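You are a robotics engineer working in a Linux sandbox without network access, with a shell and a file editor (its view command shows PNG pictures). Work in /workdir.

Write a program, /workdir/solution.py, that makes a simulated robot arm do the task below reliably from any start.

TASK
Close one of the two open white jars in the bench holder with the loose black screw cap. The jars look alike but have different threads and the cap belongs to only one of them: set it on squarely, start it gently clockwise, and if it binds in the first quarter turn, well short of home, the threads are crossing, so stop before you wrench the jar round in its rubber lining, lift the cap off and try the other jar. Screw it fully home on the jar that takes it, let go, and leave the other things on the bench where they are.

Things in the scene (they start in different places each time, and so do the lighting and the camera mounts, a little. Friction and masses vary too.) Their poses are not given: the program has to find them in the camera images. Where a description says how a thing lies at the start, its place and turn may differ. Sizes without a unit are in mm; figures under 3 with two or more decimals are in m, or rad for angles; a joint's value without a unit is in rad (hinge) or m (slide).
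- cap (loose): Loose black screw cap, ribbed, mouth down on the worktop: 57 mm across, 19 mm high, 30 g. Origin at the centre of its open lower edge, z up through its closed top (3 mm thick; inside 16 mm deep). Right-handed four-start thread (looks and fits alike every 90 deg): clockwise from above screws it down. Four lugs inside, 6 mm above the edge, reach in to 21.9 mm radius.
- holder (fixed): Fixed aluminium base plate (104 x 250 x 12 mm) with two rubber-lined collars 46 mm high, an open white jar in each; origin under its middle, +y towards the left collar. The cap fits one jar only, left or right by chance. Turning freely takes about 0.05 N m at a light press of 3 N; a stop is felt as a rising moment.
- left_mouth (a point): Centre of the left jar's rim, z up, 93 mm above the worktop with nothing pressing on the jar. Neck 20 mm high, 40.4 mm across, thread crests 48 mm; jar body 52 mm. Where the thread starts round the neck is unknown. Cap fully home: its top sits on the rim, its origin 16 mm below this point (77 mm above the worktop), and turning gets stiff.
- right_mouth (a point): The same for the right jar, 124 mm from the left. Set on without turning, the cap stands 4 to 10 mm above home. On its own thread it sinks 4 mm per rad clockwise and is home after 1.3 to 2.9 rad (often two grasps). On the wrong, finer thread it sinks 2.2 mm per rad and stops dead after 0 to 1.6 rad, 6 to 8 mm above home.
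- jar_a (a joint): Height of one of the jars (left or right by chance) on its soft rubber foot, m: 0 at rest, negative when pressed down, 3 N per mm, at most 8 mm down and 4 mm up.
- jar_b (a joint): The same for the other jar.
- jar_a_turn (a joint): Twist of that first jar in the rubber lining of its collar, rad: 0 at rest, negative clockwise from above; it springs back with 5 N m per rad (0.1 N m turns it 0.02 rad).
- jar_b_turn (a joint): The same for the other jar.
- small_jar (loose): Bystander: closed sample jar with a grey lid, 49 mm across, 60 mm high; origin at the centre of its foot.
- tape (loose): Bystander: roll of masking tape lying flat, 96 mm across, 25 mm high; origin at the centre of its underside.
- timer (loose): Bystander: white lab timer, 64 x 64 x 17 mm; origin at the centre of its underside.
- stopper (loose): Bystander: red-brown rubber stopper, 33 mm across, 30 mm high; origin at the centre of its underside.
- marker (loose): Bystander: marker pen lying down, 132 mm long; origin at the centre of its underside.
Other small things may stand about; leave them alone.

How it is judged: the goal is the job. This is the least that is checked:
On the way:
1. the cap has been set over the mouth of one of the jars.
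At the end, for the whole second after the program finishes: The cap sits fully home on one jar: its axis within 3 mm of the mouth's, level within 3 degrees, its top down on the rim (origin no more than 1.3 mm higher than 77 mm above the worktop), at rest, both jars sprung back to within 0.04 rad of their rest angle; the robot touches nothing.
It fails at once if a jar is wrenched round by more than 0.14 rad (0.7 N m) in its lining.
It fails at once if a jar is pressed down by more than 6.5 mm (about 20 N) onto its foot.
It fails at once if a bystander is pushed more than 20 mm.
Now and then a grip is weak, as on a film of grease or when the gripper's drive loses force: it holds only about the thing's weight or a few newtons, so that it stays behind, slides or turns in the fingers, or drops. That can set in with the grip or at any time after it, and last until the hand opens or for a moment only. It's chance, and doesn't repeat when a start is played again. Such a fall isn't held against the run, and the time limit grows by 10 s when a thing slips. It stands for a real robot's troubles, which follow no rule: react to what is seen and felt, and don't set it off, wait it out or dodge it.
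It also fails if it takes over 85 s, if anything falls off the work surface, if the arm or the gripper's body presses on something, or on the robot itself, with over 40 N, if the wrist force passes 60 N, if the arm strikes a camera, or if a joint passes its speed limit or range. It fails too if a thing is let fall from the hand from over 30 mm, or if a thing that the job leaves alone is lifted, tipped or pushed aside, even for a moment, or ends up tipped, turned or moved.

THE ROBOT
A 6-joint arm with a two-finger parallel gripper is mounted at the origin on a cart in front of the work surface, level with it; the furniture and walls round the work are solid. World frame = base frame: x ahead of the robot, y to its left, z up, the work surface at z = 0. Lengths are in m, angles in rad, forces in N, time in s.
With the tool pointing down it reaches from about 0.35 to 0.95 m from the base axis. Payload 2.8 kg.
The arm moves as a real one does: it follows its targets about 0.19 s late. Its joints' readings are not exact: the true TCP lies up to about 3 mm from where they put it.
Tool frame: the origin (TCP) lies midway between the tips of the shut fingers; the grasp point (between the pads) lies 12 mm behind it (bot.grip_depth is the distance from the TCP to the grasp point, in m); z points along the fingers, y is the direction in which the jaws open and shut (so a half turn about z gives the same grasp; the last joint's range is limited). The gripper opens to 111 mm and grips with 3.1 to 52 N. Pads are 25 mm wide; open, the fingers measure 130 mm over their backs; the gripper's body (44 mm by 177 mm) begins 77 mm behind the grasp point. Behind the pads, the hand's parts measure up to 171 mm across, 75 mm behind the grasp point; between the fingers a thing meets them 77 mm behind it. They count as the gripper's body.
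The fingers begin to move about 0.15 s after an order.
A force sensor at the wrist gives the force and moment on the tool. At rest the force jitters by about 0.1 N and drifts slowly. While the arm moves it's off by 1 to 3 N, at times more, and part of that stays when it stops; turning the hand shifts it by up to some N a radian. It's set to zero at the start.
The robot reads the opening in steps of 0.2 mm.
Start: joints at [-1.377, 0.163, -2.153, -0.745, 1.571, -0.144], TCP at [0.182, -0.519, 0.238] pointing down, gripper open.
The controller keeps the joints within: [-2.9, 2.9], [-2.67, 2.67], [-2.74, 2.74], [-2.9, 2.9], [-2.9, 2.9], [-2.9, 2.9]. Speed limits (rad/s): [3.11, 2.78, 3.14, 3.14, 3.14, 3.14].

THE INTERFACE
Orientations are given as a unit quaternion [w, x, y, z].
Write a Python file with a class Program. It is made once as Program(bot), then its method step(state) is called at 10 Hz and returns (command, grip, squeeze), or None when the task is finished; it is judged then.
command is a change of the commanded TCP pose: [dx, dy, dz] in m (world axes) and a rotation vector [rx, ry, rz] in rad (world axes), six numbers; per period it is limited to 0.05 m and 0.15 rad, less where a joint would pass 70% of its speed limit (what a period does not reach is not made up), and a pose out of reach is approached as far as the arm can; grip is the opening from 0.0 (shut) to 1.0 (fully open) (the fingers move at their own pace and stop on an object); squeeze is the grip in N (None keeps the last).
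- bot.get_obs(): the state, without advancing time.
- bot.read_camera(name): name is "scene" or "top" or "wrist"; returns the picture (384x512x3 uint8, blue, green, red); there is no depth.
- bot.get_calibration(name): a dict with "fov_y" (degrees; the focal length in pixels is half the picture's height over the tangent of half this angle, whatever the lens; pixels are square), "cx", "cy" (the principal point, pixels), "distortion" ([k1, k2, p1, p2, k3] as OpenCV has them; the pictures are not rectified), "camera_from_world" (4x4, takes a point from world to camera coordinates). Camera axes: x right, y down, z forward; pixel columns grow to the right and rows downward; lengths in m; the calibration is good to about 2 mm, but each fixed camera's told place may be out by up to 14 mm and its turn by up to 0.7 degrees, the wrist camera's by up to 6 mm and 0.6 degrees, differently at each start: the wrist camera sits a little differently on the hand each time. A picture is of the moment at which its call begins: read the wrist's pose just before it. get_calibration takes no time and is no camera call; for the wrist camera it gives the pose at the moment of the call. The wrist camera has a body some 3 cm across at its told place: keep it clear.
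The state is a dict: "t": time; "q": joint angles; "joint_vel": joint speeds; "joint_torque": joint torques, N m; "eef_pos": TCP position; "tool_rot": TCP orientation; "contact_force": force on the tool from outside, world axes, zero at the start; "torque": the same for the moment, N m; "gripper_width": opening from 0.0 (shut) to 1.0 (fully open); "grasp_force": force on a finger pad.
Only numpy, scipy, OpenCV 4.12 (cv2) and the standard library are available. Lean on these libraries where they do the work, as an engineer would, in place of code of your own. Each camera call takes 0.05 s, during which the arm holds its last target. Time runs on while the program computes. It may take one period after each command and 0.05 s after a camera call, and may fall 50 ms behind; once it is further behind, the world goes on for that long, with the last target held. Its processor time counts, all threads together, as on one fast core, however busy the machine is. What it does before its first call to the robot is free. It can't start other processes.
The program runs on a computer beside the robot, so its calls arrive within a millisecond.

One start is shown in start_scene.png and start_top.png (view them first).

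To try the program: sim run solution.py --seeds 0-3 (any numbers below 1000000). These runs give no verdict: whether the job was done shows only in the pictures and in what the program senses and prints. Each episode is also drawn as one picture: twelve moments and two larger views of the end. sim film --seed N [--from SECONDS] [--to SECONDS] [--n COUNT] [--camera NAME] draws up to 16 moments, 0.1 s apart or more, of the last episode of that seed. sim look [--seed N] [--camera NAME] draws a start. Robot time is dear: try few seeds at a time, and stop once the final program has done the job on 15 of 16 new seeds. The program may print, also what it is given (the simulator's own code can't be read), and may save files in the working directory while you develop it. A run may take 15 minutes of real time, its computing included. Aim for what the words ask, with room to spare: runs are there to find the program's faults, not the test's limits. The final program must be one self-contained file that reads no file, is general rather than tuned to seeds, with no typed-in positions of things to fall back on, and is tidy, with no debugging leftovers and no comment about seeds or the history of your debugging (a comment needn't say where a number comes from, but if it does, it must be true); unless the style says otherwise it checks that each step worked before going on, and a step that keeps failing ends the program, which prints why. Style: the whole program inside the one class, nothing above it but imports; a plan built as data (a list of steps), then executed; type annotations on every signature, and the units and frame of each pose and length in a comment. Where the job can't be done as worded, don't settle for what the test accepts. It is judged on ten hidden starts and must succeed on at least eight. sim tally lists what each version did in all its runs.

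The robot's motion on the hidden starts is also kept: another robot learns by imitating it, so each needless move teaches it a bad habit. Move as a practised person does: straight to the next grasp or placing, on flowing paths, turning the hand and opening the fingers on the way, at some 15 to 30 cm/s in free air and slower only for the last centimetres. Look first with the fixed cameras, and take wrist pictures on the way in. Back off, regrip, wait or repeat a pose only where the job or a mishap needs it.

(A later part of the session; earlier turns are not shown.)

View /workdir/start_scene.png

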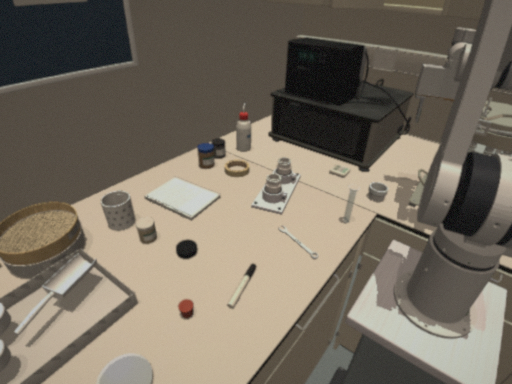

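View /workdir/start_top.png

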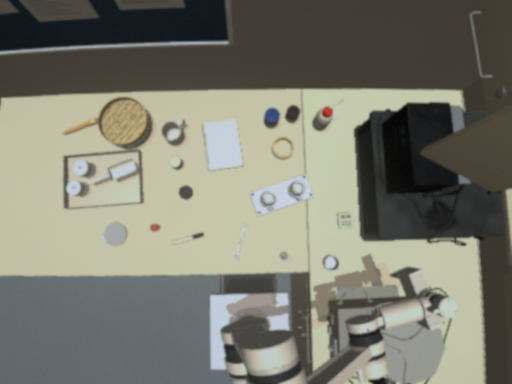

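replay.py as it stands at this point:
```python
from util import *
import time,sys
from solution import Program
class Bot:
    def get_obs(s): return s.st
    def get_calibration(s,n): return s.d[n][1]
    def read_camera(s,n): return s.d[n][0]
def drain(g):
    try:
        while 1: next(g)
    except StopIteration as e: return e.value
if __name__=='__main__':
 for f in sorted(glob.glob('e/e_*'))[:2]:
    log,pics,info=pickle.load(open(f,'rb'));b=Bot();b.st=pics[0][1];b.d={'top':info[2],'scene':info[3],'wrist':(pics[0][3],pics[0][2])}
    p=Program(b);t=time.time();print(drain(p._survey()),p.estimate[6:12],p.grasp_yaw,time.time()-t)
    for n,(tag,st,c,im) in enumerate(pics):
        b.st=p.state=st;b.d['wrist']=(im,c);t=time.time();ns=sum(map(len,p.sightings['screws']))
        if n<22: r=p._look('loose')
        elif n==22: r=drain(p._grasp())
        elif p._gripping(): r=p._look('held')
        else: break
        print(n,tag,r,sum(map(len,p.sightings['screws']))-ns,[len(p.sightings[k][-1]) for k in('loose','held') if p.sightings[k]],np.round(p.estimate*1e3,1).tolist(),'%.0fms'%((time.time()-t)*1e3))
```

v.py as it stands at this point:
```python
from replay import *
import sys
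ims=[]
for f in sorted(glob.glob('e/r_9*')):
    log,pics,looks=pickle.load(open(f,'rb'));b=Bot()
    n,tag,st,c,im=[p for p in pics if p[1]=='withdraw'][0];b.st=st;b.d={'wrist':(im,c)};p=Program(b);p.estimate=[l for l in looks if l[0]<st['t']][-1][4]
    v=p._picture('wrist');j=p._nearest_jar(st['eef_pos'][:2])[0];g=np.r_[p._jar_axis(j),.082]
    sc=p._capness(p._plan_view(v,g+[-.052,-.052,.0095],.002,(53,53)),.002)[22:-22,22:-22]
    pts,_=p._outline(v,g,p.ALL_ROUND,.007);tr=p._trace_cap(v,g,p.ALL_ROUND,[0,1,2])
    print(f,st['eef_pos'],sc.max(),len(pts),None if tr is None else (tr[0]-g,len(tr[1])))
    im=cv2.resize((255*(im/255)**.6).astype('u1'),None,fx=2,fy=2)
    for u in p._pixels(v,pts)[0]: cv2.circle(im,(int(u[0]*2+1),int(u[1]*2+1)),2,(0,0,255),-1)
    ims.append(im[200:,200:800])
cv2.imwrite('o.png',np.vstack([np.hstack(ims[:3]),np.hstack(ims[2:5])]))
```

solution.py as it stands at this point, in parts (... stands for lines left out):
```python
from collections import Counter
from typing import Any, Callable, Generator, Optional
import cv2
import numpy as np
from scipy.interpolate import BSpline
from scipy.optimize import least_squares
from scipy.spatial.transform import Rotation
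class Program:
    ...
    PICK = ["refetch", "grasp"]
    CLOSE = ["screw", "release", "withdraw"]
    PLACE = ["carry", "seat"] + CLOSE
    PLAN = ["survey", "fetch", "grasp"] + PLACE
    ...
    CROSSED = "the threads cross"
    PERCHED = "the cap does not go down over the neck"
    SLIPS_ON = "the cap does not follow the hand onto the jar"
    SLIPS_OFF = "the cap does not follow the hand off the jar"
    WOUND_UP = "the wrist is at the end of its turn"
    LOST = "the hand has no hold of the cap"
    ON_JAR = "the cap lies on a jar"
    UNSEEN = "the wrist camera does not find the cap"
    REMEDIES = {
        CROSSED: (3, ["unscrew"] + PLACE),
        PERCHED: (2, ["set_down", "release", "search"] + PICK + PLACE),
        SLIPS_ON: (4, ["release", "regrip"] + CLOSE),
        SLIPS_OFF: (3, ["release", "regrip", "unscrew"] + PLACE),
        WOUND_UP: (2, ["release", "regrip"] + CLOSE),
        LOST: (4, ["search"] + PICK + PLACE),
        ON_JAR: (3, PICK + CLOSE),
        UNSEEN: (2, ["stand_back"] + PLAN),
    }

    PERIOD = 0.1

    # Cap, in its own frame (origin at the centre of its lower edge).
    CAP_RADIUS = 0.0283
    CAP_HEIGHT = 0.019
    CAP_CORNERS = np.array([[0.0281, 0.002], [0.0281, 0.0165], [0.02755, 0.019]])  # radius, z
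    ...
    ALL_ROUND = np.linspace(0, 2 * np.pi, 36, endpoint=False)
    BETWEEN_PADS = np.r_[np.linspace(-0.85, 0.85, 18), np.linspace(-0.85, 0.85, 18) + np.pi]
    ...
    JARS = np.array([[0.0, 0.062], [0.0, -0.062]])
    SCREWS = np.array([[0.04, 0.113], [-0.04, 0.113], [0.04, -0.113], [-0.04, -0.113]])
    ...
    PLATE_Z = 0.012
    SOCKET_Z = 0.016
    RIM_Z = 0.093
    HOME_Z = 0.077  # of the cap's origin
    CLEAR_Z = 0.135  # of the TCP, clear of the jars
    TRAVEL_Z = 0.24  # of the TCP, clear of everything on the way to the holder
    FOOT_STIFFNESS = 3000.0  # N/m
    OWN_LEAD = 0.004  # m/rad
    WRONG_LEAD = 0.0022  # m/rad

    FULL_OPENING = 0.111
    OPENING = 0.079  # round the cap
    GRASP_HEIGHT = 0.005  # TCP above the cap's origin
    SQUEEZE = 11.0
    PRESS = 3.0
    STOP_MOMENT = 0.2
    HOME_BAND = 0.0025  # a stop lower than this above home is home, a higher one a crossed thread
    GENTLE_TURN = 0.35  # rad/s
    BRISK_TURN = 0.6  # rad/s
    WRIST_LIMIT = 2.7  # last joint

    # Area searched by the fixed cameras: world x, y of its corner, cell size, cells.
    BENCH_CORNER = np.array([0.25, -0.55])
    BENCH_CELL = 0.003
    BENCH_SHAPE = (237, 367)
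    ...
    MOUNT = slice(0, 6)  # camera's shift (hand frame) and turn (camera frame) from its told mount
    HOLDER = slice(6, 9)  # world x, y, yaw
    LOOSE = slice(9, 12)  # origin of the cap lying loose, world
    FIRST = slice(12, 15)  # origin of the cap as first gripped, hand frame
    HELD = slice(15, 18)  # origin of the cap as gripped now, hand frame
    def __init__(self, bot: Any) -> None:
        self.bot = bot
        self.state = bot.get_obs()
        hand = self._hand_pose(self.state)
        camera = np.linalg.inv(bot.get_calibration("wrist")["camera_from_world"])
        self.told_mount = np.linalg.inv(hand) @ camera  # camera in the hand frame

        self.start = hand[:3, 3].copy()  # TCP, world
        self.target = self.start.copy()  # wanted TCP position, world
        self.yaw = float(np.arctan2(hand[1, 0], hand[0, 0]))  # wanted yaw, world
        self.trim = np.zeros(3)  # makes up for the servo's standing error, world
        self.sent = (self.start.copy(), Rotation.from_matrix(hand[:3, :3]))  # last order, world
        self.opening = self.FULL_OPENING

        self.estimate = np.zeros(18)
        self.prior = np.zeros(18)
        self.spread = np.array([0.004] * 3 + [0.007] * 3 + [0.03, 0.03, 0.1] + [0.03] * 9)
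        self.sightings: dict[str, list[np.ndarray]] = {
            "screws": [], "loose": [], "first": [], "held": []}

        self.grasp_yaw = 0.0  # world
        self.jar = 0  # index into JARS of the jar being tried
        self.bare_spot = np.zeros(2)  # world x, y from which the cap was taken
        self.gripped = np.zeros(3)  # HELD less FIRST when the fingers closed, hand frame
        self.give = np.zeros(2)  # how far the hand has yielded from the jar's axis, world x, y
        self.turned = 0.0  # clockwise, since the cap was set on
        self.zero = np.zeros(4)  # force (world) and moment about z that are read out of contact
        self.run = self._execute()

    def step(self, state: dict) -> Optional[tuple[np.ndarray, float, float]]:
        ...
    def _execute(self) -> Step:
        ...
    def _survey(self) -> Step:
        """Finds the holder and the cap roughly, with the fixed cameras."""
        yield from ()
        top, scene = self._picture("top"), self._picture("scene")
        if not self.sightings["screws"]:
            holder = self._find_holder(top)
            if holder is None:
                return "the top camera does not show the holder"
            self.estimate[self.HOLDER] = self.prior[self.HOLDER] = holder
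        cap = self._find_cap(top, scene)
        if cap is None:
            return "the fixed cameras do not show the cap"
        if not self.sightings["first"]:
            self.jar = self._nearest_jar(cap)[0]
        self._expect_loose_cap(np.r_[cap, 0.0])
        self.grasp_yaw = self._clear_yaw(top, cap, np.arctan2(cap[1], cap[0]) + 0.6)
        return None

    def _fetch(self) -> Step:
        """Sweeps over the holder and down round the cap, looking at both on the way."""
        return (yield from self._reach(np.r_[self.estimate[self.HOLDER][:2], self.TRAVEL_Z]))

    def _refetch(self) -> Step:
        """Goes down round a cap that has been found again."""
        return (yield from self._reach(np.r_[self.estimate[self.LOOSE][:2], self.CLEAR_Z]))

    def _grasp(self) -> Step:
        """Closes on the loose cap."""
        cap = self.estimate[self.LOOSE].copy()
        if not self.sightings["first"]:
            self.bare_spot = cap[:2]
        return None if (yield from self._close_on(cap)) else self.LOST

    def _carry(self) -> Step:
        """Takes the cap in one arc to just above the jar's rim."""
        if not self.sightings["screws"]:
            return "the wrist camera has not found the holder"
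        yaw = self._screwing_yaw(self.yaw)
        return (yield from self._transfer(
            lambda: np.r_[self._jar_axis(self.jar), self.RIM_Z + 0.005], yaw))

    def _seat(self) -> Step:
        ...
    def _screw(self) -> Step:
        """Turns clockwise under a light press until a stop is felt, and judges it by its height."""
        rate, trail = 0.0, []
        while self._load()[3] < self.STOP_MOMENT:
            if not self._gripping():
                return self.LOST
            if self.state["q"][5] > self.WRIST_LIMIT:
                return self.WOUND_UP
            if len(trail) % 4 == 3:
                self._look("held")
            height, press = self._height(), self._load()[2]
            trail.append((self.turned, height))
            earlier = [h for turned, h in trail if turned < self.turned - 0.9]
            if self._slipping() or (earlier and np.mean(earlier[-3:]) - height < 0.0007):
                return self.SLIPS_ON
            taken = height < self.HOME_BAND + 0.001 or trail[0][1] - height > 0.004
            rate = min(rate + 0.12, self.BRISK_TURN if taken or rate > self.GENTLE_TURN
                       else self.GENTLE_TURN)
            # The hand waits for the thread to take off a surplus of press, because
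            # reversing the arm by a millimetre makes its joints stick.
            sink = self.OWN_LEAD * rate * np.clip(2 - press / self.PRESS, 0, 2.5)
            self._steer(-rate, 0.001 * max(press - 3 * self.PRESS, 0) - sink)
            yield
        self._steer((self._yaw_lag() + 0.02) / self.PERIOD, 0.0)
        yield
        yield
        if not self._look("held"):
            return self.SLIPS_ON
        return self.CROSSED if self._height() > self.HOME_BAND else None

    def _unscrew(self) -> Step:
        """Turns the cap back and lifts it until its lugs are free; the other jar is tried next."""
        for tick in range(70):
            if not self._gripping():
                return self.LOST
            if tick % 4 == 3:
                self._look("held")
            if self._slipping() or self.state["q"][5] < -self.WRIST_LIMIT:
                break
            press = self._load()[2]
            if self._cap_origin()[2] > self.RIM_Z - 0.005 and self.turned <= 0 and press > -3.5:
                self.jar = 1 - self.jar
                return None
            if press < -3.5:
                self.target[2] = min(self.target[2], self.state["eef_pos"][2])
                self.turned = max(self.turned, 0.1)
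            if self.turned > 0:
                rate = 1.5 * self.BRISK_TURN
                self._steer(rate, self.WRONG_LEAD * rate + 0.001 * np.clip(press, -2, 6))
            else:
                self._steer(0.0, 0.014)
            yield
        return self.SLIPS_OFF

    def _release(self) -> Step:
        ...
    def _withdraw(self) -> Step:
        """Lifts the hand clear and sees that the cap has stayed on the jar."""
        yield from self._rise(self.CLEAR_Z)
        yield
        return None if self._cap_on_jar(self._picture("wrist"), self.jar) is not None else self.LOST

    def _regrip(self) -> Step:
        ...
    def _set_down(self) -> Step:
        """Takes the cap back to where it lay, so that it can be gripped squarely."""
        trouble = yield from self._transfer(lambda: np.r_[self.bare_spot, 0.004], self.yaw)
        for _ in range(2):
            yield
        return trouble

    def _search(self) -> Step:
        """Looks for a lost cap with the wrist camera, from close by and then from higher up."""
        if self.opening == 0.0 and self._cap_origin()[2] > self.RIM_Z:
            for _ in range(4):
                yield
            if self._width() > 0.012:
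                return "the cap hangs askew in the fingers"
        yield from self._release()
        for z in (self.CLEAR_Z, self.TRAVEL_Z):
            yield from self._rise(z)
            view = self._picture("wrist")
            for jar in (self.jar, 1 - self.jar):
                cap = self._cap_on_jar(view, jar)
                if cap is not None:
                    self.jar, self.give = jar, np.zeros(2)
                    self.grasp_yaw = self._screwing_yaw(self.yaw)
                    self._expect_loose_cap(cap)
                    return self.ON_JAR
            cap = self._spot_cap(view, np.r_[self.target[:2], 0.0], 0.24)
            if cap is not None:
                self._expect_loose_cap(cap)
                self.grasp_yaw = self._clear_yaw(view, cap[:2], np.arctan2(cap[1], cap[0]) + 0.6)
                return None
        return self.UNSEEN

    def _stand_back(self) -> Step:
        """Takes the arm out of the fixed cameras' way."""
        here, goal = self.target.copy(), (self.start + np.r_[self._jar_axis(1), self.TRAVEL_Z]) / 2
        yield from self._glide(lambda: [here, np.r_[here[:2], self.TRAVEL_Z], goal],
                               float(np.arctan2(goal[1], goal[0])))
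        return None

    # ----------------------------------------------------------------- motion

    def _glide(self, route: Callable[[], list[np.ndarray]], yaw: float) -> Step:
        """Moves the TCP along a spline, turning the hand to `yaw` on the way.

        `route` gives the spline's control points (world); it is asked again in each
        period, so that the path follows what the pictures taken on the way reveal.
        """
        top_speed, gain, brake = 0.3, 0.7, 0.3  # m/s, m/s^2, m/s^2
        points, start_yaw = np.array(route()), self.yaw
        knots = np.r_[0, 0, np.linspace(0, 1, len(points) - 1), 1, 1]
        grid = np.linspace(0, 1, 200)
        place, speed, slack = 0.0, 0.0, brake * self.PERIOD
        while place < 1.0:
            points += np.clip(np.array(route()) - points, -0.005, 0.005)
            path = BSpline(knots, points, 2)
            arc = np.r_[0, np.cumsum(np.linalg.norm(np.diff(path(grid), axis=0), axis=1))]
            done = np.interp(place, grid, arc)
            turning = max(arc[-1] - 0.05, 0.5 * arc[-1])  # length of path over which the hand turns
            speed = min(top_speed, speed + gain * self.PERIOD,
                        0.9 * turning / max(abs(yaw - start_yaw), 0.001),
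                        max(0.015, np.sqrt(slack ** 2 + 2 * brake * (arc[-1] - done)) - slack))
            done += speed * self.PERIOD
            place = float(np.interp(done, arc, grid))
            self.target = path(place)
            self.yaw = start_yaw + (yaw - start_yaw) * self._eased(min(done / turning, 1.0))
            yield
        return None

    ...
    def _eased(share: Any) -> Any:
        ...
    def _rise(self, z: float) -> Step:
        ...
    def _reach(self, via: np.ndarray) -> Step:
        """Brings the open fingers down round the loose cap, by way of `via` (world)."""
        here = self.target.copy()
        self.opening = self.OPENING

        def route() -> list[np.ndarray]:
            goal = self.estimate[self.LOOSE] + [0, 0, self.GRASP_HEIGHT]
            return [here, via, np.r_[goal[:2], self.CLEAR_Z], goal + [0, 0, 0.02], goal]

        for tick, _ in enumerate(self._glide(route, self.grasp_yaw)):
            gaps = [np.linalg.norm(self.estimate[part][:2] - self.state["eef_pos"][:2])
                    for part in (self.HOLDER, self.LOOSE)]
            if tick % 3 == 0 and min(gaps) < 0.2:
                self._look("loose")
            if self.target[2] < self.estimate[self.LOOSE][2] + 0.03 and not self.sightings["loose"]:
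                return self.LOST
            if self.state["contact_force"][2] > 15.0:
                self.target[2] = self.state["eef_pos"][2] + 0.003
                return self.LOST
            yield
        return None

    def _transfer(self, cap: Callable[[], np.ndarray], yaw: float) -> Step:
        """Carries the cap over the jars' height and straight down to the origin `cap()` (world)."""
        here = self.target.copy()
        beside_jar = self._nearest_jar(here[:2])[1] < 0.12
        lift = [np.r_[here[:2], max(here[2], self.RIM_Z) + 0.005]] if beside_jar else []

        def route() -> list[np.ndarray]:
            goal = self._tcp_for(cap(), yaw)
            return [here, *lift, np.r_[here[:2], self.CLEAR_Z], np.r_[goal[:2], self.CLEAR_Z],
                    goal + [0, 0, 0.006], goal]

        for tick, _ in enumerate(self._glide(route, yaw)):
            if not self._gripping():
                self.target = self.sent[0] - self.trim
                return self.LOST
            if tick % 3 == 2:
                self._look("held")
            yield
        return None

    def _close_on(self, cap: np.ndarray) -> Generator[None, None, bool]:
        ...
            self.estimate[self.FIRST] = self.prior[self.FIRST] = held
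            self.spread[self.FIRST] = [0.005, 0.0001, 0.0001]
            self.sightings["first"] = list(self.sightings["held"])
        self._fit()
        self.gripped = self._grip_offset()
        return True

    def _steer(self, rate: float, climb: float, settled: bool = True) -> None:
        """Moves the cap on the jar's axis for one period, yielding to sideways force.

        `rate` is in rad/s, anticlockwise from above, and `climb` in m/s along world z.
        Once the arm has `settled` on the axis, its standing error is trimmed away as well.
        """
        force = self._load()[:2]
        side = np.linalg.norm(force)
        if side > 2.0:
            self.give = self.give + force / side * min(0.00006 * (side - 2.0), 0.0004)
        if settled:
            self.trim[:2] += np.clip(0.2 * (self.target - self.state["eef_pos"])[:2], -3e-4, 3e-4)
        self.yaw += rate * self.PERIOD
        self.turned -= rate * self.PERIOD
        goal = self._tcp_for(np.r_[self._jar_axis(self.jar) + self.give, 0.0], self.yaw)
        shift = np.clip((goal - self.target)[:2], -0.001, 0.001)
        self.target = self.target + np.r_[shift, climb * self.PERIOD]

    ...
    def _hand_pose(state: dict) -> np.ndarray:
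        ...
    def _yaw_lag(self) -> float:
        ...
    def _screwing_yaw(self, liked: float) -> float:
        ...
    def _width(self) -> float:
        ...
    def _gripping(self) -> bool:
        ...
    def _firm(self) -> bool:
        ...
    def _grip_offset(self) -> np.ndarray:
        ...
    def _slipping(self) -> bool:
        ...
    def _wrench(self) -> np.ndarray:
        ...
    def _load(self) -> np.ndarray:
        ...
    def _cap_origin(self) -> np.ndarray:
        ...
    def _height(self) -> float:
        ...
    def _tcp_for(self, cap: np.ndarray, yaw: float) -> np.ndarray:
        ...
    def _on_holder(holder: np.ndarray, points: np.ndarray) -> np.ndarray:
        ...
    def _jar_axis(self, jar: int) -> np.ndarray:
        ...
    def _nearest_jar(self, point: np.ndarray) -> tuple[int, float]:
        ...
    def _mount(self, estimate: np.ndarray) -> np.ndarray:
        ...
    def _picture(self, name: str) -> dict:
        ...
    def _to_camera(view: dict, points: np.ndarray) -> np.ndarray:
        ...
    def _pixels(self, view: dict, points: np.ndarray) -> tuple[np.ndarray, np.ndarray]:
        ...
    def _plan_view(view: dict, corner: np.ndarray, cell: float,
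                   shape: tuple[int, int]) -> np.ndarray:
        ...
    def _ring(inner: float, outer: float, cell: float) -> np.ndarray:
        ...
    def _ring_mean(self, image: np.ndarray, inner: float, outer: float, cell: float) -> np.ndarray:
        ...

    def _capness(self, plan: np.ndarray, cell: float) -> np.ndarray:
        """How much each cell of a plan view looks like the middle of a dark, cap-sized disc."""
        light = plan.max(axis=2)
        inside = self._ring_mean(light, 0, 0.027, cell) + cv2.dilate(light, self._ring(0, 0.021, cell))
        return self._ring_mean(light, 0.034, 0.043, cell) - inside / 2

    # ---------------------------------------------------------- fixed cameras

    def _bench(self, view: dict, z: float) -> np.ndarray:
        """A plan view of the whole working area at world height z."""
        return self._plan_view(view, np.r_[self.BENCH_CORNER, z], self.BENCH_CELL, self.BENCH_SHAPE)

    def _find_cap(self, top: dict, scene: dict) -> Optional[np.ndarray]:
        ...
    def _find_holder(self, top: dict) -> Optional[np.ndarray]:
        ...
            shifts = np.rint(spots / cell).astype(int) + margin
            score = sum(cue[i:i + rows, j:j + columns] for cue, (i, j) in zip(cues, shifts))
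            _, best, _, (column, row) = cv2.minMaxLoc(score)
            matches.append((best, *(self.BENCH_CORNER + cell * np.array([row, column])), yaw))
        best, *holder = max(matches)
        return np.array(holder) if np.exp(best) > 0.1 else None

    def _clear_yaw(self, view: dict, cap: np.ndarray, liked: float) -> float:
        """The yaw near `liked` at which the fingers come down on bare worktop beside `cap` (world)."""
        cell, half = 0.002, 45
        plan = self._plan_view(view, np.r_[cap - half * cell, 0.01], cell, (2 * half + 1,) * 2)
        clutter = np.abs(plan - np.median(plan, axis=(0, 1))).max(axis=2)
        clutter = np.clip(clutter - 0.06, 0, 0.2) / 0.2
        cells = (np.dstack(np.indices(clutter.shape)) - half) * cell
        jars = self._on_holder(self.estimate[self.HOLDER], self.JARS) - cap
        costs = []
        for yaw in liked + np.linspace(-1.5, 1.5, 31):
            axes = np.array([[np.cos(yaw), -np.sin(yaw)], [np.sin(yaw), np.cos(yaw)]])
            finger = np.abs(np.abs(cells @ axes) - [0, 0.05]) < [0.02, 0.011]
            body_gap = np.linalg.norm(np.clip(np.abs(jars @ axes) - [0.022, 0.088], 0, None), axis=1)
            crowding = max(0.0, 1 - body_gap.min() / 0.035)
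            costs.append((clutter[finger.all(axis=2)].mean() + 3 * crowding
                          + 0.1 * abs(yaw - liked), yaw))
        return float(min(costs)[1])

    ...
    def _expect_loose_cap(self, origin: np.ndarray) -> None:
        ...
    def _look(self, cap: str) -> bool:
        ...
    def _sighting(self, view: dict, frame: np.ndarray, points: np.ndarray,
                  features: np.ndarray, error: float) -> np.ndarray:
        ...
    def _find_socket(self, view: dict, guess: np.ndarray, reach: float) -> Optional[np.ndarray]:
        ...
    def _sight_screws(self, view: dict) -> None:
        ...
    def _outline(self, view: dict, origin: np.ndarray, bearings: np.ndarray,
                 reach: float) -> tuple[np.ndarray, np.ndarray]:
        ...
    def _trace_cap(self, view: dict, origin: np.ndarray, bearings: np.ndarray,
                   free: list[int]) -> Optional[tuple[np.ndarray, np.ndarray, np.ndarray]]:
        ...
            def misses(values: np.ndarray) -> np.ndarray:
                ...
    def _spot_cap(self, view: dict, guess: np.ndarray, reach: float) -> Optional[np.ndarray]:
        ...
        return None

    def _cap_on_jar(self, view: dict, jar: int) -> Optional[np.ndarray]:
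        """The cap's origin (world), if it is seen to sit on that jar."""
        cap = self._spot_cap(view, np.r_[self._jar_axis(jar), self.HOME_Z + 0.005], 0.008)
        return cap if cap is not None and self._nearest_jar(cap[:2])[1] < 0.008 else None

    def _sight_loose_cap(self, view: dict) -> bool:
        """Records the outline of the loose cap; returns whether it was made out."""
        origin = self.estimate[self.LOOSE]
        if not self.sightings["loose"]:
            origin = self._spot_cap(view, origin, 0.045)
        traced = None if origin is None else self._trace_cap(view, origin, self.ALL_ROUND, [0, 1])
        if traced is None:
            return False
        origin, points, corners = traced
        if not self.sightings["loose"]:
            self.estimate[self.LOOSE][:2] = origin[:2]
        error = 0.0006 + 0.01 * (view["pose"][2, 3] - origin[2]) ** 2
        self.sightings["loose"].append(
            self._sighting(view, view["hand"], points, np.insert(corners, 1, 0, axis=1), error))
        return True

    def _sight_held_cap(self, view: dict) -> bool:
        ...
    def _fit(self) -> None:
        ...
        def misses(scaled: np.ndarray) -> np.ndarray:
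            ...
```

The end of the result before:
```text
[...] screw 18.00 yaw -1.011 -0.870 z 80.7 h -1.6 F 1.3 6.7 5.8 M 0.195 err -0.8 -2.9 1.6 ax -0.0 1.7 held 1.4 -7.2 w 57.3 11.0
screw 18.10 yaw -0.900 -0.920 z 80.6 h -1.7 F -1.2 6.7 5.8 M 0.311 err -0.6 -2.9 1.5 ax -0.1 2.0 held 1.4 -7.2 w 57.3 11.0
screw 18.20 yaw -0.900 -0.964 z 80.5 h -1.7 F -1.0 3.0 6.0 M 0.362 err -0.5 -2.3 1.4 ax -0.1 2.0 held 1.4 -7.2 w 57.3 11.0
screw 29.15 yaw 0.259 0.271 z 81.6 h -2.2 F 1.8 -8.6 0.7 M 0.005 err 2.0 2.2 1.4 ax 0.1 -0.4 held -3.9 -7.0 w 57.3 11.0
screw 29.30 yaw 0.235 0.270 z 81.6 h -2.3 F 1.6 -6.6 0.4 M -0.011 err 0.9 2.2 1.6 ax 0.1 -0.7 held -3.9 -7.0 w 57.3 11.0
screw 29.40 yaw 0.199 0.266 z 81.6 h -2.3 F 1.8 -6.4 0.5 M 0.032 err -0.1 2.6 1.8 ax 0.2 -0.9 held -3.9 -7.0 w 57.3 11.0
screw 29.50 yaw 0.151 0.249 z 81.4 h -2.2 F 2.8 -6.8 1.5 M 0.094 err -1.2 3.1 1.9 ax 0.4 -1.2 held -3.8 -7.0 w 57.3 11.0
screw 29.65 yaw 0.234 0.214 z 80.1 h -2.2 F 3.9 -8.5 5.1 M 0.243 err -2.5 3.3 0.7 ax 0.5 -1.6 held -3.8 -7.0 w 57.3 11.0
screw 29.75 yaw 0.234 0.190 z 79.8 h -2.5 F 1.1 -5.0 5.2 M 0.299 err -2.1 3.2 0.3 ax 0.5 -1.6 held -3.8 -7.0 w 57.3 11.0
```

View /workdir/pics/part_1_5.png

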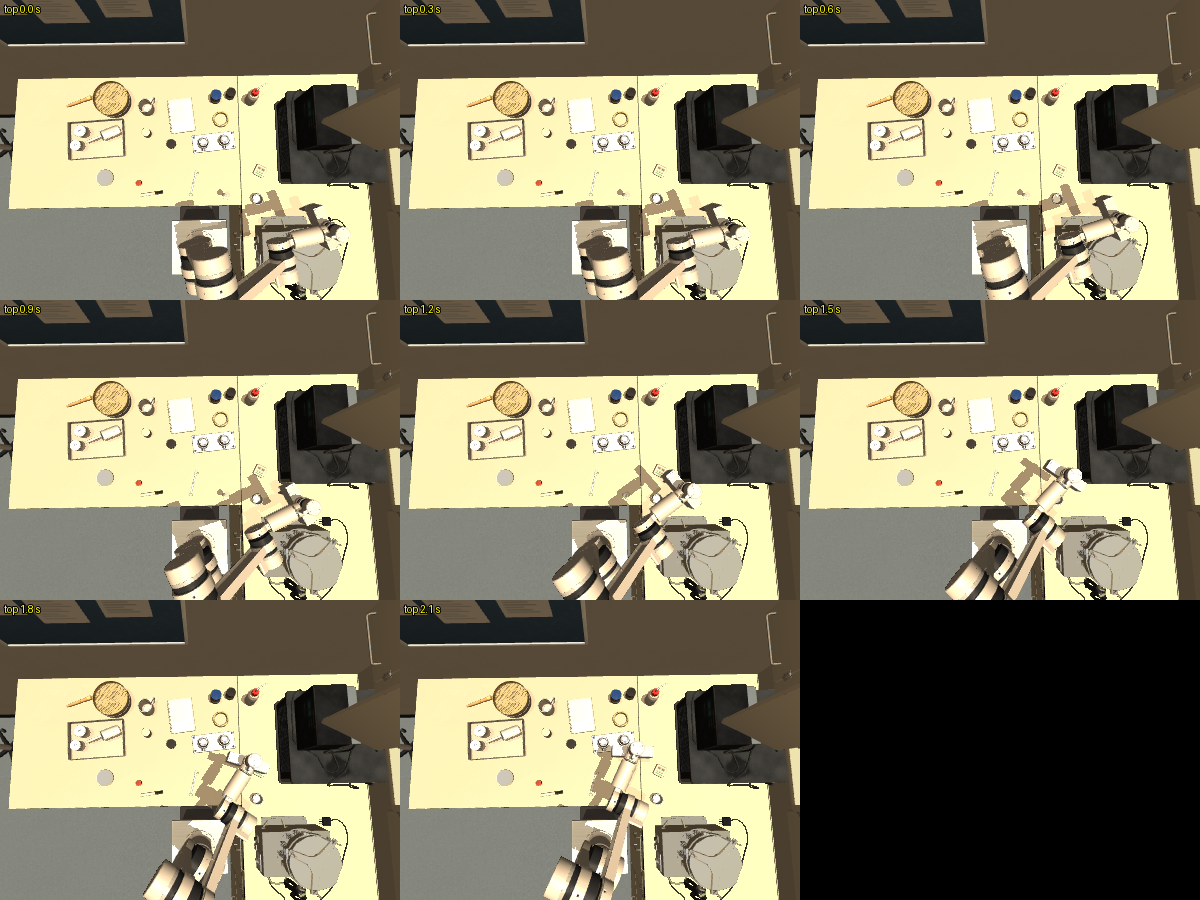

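```bash
cd /workdir; cat > v.py <<'E'
from replay import *
ims=[]
for f in sorted(glob.glob('e/r_*')):
    log,pics,looks=pickle.load(open(f,'rb'));b=Bot()
    W=[p for p in pics if p[0]=='wrist']
    n,tag,st,c,im=W[0];b.st=st;b.d={'wrist':(im,c)};p=Program(b);p.estimate=looks[-1][4]
    print(f,'mount x,z,pitch by stage',[(l[1][:3],*np.round(l[4][[0,2,3]]*1e3,1).tolist()) for l,m in zip(looks,looks[1:]+[(0,0)]) if l[1]!=m[1]])
    out=[]
    for k,(n,tag,st,c,im) in enumerate(W[:14]):
        b.st=st;b.d={'wrist':(im,c)};v=p._picture('wrist');v['pose']=p._mount(p.estimate);w=st['gripper_width']*.111/2
        T=[np.exp(p._plan_view(v,np.array([0,sg*(w+.004)-.01,0]),.0001,(200,200))) for sg in(1,-1)]
        if k==3: ims.append(np.hstack([T[0],T[1]]))
        out.append([ (60+np.diff(cv2.GaussianBlur(t.mean(2)[:,90:115].mean(1)[:,None],(1,0),0,sigmaY=2)[:,0])[60:].argmax())/10 for t in T])
    print(np.array(out).T)
ims+=[ims[0]*0]*(-len(ims)%3)
cv2.imwrite('o.png',(255*(np.vstack([np.hstack(ims[i:i+3]) for i in range(0,len(ims),3)])/263)**.6).astype('u1'))
E
python3 v.py
```

View /workdir/o.png

```text
e/r_8646475940.pkl mount x,z,pitch by stage [('fet', -0.1, -2.2, 5.4), ('gra', -2.2, -1.9, 5.4), ('car', 1.5, -2.1, -0.2), ('sea', 1.8, -2.2, -0.7), ('scr', 1.6, -2.1, 0.3), ('car', 1.4, -2.1, 0.5), ('sea', 1.7, -2.3, -0.1), ('scr', -0.2, -2.1, 2.9)]
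[[11.7 11.7 11.7 11.7 11.7 11.7 11.7 11.8 11.8 11.7 11.8 11.8 11.8 11.8]
 [12.1 12.1 12.1 12.1 12.1 12.1 12.2 12.  11.9 11.9 11.9 11.9 11.9 12. ]]
e/r_8651235585.pkl mount x,z,pitch by stage [('fet', -0.9, -2.9, 4.5), ('gra', -0.9, -2.9, 4.7), ('car', -0.0, -2.3, 4.3), ('sea', -0.3, -2.1, 5.6), ('scr', 0.2, -2.3, 6.0), ('car', -0.4, -2.2, 8.3), ('sea', -0.4, -2.2, 8.3), ('scr', -0.2, -2.7, 5.9)]
[[11.4 11.4 11.4 11.4 11.4 12.2 16.2 11.4 12.3 11.4 16.2 11.4 11.4 11.4]
 [11.7 11.6 11.7 11.8  7.6  6.7  7.8 16.6 13.1 13.9  8.2 10.1 11.7 11.7]]
e/r_9011299981.pkl mount x,z,pitch by stage [('fet', -6.9, -3.3, 6.4), ('car', -5.8, -2.3, 10.8), ('sea', -5.0, -2.3, 11.1), ('scr', -4.9, -2.4, 10.7), ('uns', -4.8, -2.4, 10.7), ('car', -5.0, -2.5, 10.9), ('sea', -4.5, -2.9, 8.8), ('scr', -4.1, -3.1, 7.5)]
[[11.1 11.1 11.1 11.1 11.1 11.  11.  11.1 11.1 11.1 15.  11.1 11.1 11.1]
 [11.6 11.6 11.6 11.6 11.6 11.6 11.6 11.5 11.5 11.5 11.5 11.6 11.5 11.5]]
e/r_9046698529.pkl mount x,z,pitch by stage [('fet', -4.9, 4.1, 5.6), ('car', -3.7, 4.6, 3.7), ('sea', -4.0, 4.6, 4.3), ('scr', -3.4, 4.2, 4.8), ('uns', -3.4, 4.2, 5.0), ('car', -3.6, 4.2, 5.7), ('sea', -3.5, 4.0, 5.4), ('scr', -3.8, 3.7, 4.9)]
[[11.9 11.9 11.9 11.9 11.9 11.9 11.9 11.9 17.1 16.5 16.7 11.8 11.9 11.9]
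 [12.2 12.2 12.2 12.2 12.1 12.2 12.2 12.3 18.5 16.5 16.6 12.1 12.1 12.1]]
e/r_9077656912.pkl mount x,z,pitch by stage [('fet', -4.5, -4.7, 7.2), ('car', -2.6, -4.2, 4.2), ('sea', -3.0, -4.1, 5.1), ('scr', -1.6, -4.7, 3.5)]
[[12.3 12.3 12.3 12.3 12.3 12.3 12.3 12.3 12.3 12.3 12.3 12.3 12.3 12.3]
 [12.5 12.5 12.5 12.5 12.5 12.5 12.6 12.5 17.4 15.9 16.  12.5 12.5 12.5]]
e/r_9089630335.pkl mount x,z,pitch by stage [('fet', 0.6, -0.2, -0.4), ('car', 2.5, 0.4, 2.0), ('sea', 1.9, 0.5, 2.5), ('scr', 2.2, 0.1, 3.1), ('uns', 2.2, 0.1, 3.1), ('car', 1.8, 0.2, 4.5), ('sea', 2.0, -0.0, 4.3), ('scr', 1.4, -0.3, 3.8), ('ref', 2.4, -0.9, -0.6), ('scr', 2.5, -1.0, -1.0)]
[[12.  12.  12.  12.  12.  12.  12.  12.  11.9 11.9 11.9 11.9 11.9 11.9]
 [12.2 12.3 12.4 12.2 12.2 12.2 12.2 12.2 12.3 12.3 12.3 12.2 12.3 12.3]]
e/r_9118171164.pkl mount x,z,pitch by stage [('fet', -4.7, -1.8, 13.1), ('car', -4.1, -1.4, 12.6), ('ref', -3.7, -1.2, 10.9), ('car', -3.6, -1.1, 10.0), ('sea', -4.0, -1.1, 10.8), ('scr', -3.1, -1.3, 10.4), ('uns', -3.0, -1.3, 10.3), ('car', -3.0, -1.4, 10.2), ('sea', -2.7, -1.5, 9.3), ('scr', -3.4, -1.5, 9.0)]
[[11.3 11.3 11.3 11.3 11.3 16.2 11.3 11.2 13.4 13.8 18.6 18.3 13.9 11.3]
 [11.6 11.6 11.5 11.5 13.8 11.6 10.3 15.  14.3 14.4 11.6 11.6 11.6 11.6]]
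```

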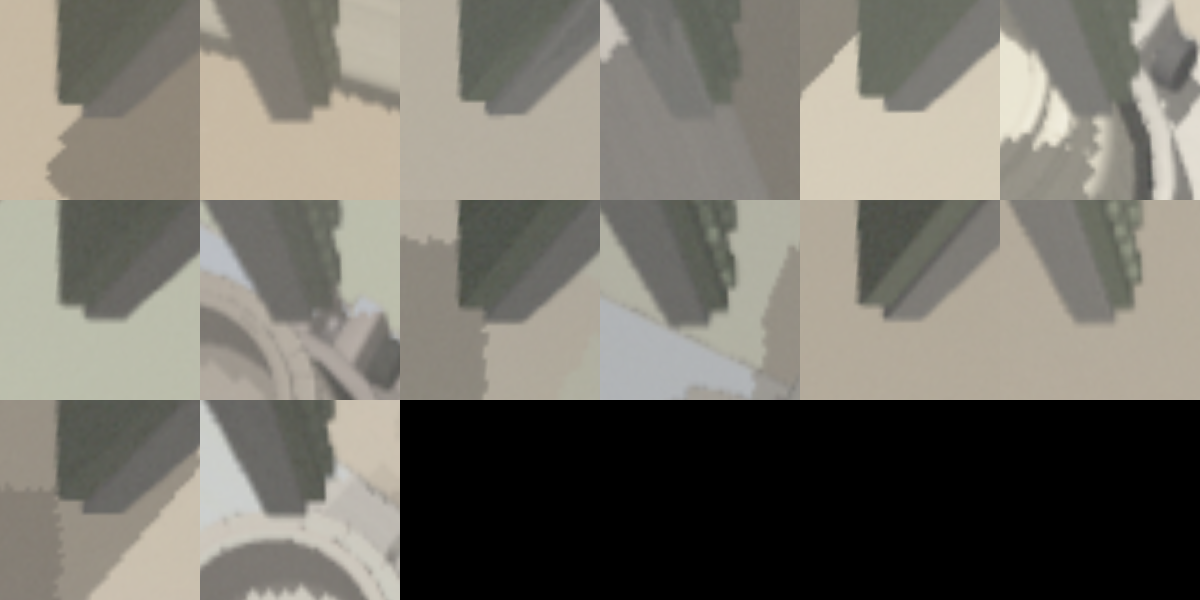

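```bash
cd /workdir; python3 - <<'E'
s=open('solution.py').read()
def rep(a,b):
    global s
    assert s.count(a)==1,a
    s=s.replace(a,b)
def between(a,b,new):
    global s
    i=s.index(a);j=s.index(b,i);s=s[:i]+new+s[j:]
rep('''    UNSEEN = "the wrist camera does not find the cap"\n''','')
rep('''        UNSEEN: (2, ["stand_back"] + PLAN),\n''','')
rep('HOME_BAND = 0.0025','HOME_BAND = 0.002')
rep('STOP_MOMENT = 0.2\n','STOP_MOMENT = 0.21\n')
rep('''        self.start = hand[:3, 3].copy()  # TCP, world
        self.target = self.start.copy()''','''        self.target = hand[:3, 3].copy()''')
rep('(self.start.copy(), Rot','(self.target.copy(), Rot')
rep('''        self.bare_spot = np''','''        self.against = [0, 0]  # weight of the evidence that a jar is the wrong one
        self.bare_spot = np''')
between('        if not self.sightings["screws"]:\n            holder','    def _grasp','''        holder, cap = self._find_holder(top), self._find_cap(top, scene)
        if holder is None or cap is None:
            return "the fixed cameras do not show the " + ("holder" if holder is None else "cap")
        self.estimate[self.HOLDER] = self.prior[self.HOLDER] = holder
        self._expect_loose_cap(np.r_[cap, 0.0])
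        self.grasp_yaw = self._clear_yaw(top, cap)
        self.jar = self._nearest_jar(cap)[0]
        return None

    def _fetch(self) -> Step:
        """Sweeps over the holder and down round the cap, looking at both on the way."""
        over_holder = np.r_[self.estimate[self.HOLDER][:2], self.TRAVEL_Z]
        return (yield from self._reach([over_holder], [self.CLEAR_Z, 0.025], self.grasp_yaw))

    def _refetch(self) -> Step:
        """Goes down round a cap that has been found again, directly if it is under the hand."""
        offset, z = self.target - self.estimate[self.LOOSE], self.target[2]
        if z < self.CLEAR_Z - 0.01 and np.linalg.norm(offset[:2]) < max(0.008, 0.25 * offset[2]):
            return (yield from self._reach([], [z], self.yaw))
        clear = np.r_[self.target[:2], max(z, self.CLEAR_Z)]
        return (yield from self._reach([clear], [self.CLEAR_Z, self.CLEAR_Z - 0.02], self.grasp_yaw))

''')
rep('''        yaw = self._screwing_yaw(self.yaw)
        return''','''        # A jar that is tried again meets the lugs at another part of its thread.
        yaw = self._screwing_yaw(self.yaw + (0.5 if self.against[self.jar] else 0.0))
        return''')
rep('''        while self._load()[3] < self.STOP_MOMENT:
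            if not''','''        while True:
            if self._load()[3] > self.STOP_MOMENT:
                rate = 0.0
                if (yield from self._stop_holds()):
                    break
            if not''')
between('        self._steer((self._yaw_lag()','    def _unscrew','''        if not self._look("held"):
            return self.SLIPS_ON
        if self._height() < self.HOME_BAND:
            return None
        # A stop right at the start may be only a lug that has caught on the end of a thread.
        self.against[self.jar] += 1 if self.turned < 0.3 else 2
        return self.CROSSED

''')
rep('''until its lugs are free; the other jar is tried next."""''','''until its lugs are free, then picks the next jar."""''')
rep('''                self.jar = 1 - self.jar
''','''                self.jar = min((1 - self.jar, self.jar), key=self.against.__getitem__)
''')
between('    def _search','    # ----------------------------------------------------------------- motion','''    def _search(self) -> Step:
        """Looks for a lost cap with the wrist camera, from where the hand is and then from above."""
        yield from self._release()
        side = -np.sign(self.yaw - np.arctan2(self.target[1], self.target[0]))
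        for z, turn in ((self.target[2], 0.0), (self.TRAVEL_Z - 0.04, 0.0), (self.TRAVEL_Z, 1.5)):
            yield from self._rise(z, self.yaw + side * turn)
            view = self._picture("wrist")
            for jar in (self.jar, 1 - self.jar):
                cap = self._cap_on_jar(view, jar)
                if cap is not None:
                    self.jar, self.give = jar, np.zeros(2)
                    self.grasp_yaw = self._screwing_yaw(self.yaw)
                    self._expect_loose_cap(cap)
                    return self.ON_JAR
            cap = self._spot_cap(view, np.r_[self.target[:2], 0.0], 0.24)
            if cap is not None:
                self._expect_loose_cap(cap)
                self.grasp_yaw = self._clear_yaw(view, cap[:2])
                return None
        return "the cap is not to be seen lying flat within reach"

''')
rep('yield from self._rise(self.CLEAR_Z)','yield from self._rise(self.CLEAR_Z, self.yaw)')
rep("turning = max(arc[-1] - 0.05, 0.5 * arc[-1])  # length of path over which the hand turns","turning = max(arc[-1] - 0.05, 0.5 * arc[-1], 1e-6)  # stretch on which the hand turns")
rep('''            speed = min(top_speed, speed + gain * self.PERIOD,
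                        0.9 * turning / max(abs(yaw - start_yaw), 0.001),
                        max(0.015, np.sqrt(slack ** 2 + 2 * brake * (arc[-1] - done)) - slack))
''','''            speed = min(top_speed, speed + gain * self.PERIOD,
                        max(0.015, np.sqrt(slack ** 2 + 2 * brake * (arc[-1] - done)) - slack))
            if done < turning:
                speed = min(speed, top_turn * turning / max(abs(yaw - start_yaw), 1e-6))
''')
rep('''  # m/s, m/s^2, m/s^2
''','''  # m/s, m/s^2, m/s^2
        top_turn = 0.9  # rad/s, on average
''')
rep('''            self.target = path(place)
''','''            self.target = path(place)
            self.trim *= 0.8
''')
between('    def _rise','        for tick, _ in enumerate(self._glide(route, self.grasp_yaw))','''    def _rise(self, z: float, yaw: float) -> Step:
        """Lifts the TCP straight up to world height z, unless it is about there already."""
        here, goal = self.target.copy(), np.r_[self.target[:2], z]
        if z > here[2] + 0.005:
            yield from self._glide(lambda: [here, (here + goal) / 2, goal], yaw)
        return None

    def _reach(self, via: list[np.ndarray], heights: list[float], yaw: float) -> Step:
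        """Brings the open fingers down round the loose cap.

        The path is drawn towards the points `via`, then to the `heights` over the cap (world).
        """
        here = self.target.copy()
        self.opening = self.OPENING

        def route() -> list[np.ndarray]:
            goal = self.estimate[self.LOOSE] + [0, 0, self.GRASP_HEIGHT]
            return [here, *via, *(np.r_[goal[:2], z] for z in heights), goal]

''')
rep('self._glide(route, self.grasp_yaw)','self._glide(route, yaw)')
rep('''            if self.target[2] < self.estimate[self.LOOSE][2] + 0.03 and not self.sightings["loose"]:
''','''            if self.target[2] < 0.08 and not self.sightings["loose"]:
''')
rep('''    def _steer(self''','''    def _stop_holds(self) -> Generator[None, None, bool]:
        """Halts the turn; returns whether the moment stays, as it does at a real stop."""
        self._steer((self._yaw_lag() + 0.02) / self.PERIOD, 0.0)
        yield
        yield
        return self._load()[3] > 0.55 * self.STOP_MOMENT

    def _steer(self''')
rep('''    def _clear_yaw(self, view: dict, cap: np.ndarray, liked: float) -> float:
        """The yaw near `liked` at which the fingers come down on bare worktop beside `cap` (world)."""
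        cell, half = 0.002, 45
''','''    def _clear_yaw(self, view: dict, cap: np.ndarray) -> float:
        """A yaw at which the fingers come down on bare worktop beside `cap` (world x, y)."""
        cell, half, liked = 0.002, 45, np.arctan2(cap[1], cap[0]) + 0.6
''')
between('        cap = self._spot_cap(view, np.r_[self._jar_axis','    def _sight_loose_cap','''        middle = np.r_[self._jar_axis(jar), self.HOME_Z + 0.005]
        traced = self._trace_cap(view, middle, self.ALL_ROUND, [0, 1, 2])
        if traced is None or (np.abs(traced[0] - middle) > [0.006, 0.006, 0.012]).any():
            return None
        return traced[0]

''')
rep('''        if not self.sightings["loose"]:
            origin = self._spot_cap(view, origin, 0.045)
''','''        if not self.sightings["loose"] and origin[2] < 2 * self.PLATE_Z:
            origin = self._spot_cap(view, origin, 0.045)
''')
between('        inside = self._ring_mean(light, 0, 0.027','    # ---------------------------------------------------------- fixed','''        inside = self._ring_mean(light, 0, 0.027, cell) + cv2.dilate(light, self._ring(0, 0.021, cell))
        soft, reach = cv2.GaussianBlur(light, (0, 0), 0.003 / cell), 0.04 / cell
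        around = np.sort([np.roll(soft, np.rint([reach * np.cos(b), reach * np.sin(b)]).astype(int),
                                  axis=(0, 1)) for b in self.ALL_ROUND[::3]], axis=0)
        return around[1:8].mean(axis=0) - inside / 2

''')
open('solution.py','w').write(s)
E
cat > v.py <<'E'
from replay import *
D=[pickle.load(open(f,'rb')) for f in sorted(glob.glob('d/s_*'))]
for d in D:
    b=Bot();b.st=d['st'];b.d=d;p=Program(b);t=time.process_time();r=drain(p._survey());t=time.process_time()-t
    top,scene=p._picture('top'),p._picture('scene');cell=.003
    a,s=(p._capness(p._bench(v,.012),cell) for v in(top,scene));S=np.minimum(a,cv2.dilate(s,p._ring(0,.036,cell)))+.2*a;o=[]
    for k in range(2):
        _,m,_,(j,i)=cv2.minMaxLoc(S);o+=[m,*(p.BENCH_CORNER+cell*np.array([i,j]))];cv2.circle(S,(j,i),15,0,-1)
    print(r,np.round(o,2),'%.2f %.2fs'%(p.grasp_yaw,t))
for f in sorted(glob.glob('e/r_*')):
    log,pics,looks=pickle.load(open(f,'rb'));b=Bot();o=[]
    for n,tag,st,c,im in pics:
        if n!='wrist': continue
        b.st=st;b.d={'wrist':(im,c)};p=Program(b);p.estimate=looks[-1][4];v=p._picture('wrist')
        o.append(tag[:3]+''.join('-' if p._cap_on_jar(v,j) is None else 'Y' for j in(0,1)))
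    import itertools
    print([(k,len(list(g))) for k,g in itertools.groupby(o)])
E
OMP_NUM_THREADS=1 python3 v.py
```

```text
None [ 1.17  0.45  0.32  0.86  0.92 -0.21] 1.21 0.10s
None [ 1.59  0.63  0.23  0.73  0.86 -0.54] 0.96 0.09s
None [ 1.08  0.42  0.17  0.58  0.85 -0.55] 0.99 0.09s
None [ 0.99  0.91 -0.22  0.98  0.83 -0.53] -0.04 0.09s
None [ 1.21  0.6   0.16  0.79  0.83 -0.53] 0.86 0.09s
None [ 0.99  0.53  0.29  0.52  0.84 -0.53] 1.10 0.09s
None [ 1.27  0.45  0.3   0.54  0.82 -0.53] 1.28 0.10s
None [ 1.19  0.49  0.17  0.67  0.91 -0.21] 0.94 0.09s
None [ 1.14  0.45  0.29  0.64  0.4  -0.52] 1.17 0.10s
None [ 1.39  0.45  0.26  0.88  0.85 -0.53] 1.13 0.09s
None [ 0.95  0.47  0.19  0.54  0.86 -0.55] 0.99 0.10s
None [ 1.52  0.44  0.14  0.81  0.82 -0.53] 0.90 0.09s
[('fet--', 7), ('gra--', 1), ('car--', 6), ('sea--', 3), ('scrY-', 2), ('car--', 4), ('sea--', 3), ('scr-Y', 12)]
[('fet--', 8), ('gra--', 1), ('car--', 6), ('sea--', 3), ('scrY-', 7), ('car--', 4), ('sea--', 3), ('scr-Y', 18)]
[('fet--', 7), ('gra--', 1), ('car--', 6), ('sea--', 2), ('seaY-', 3), ('scrY-', 2), ('unsY-', 2), ('carY-', 1), ('car--', 3), ('sea--', 3), ('sea-Y', 3), ('scr-Y', 10), ('wit-Y', 1)]
[('fet--', 9), ('gra--', 1), ('car--', 7), ('sea--', 2), ('seaY-', 3), ('scrY-', 10), ('unsY-', 4), ('car--', 4), ('sea--', 3), ('sea-Y', 4), ('scr-Y', 7), ('wit-Y', 1), ('rel-Y', 2)]
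[('fet--', 9), ('gra--', 1), ('car--', 7), ('sea--', 2), ('seaY-', 6), ('regY-', 1), ('scrY-', 7), ('witY-', 1), ('relY-', 2)]
[('fet--', 8), ('gra--', 1), ('car--', 8), ('sea--', 2), ('seaY-', 4), ('scrY-', 7), ('unsY-', 3), ('car--', 4), ('sea--', 2), ('sea-Y', 4), ('scr-Y', 12), ('wit-Y', 1), ('rel-Y', 1), ('ref-Y', 10), ('gra-Y', 1), ('scr-Y', 2), ('wit-Y', 1)]
[('fet--', 8), ('gra--', 1), ('car--', 1), ('rel--', 1), ('ref--', 5), ('gra--', 1), ('car--', 6), ('sea--', 2), ('seaY-', 3), ('scrY-', 9), ('unsY-', 4), ('car--', 4), ('sea--', 3), ('sea-Y', 4), ('scr-Y', 8), ('wit-Y', 1)]
```

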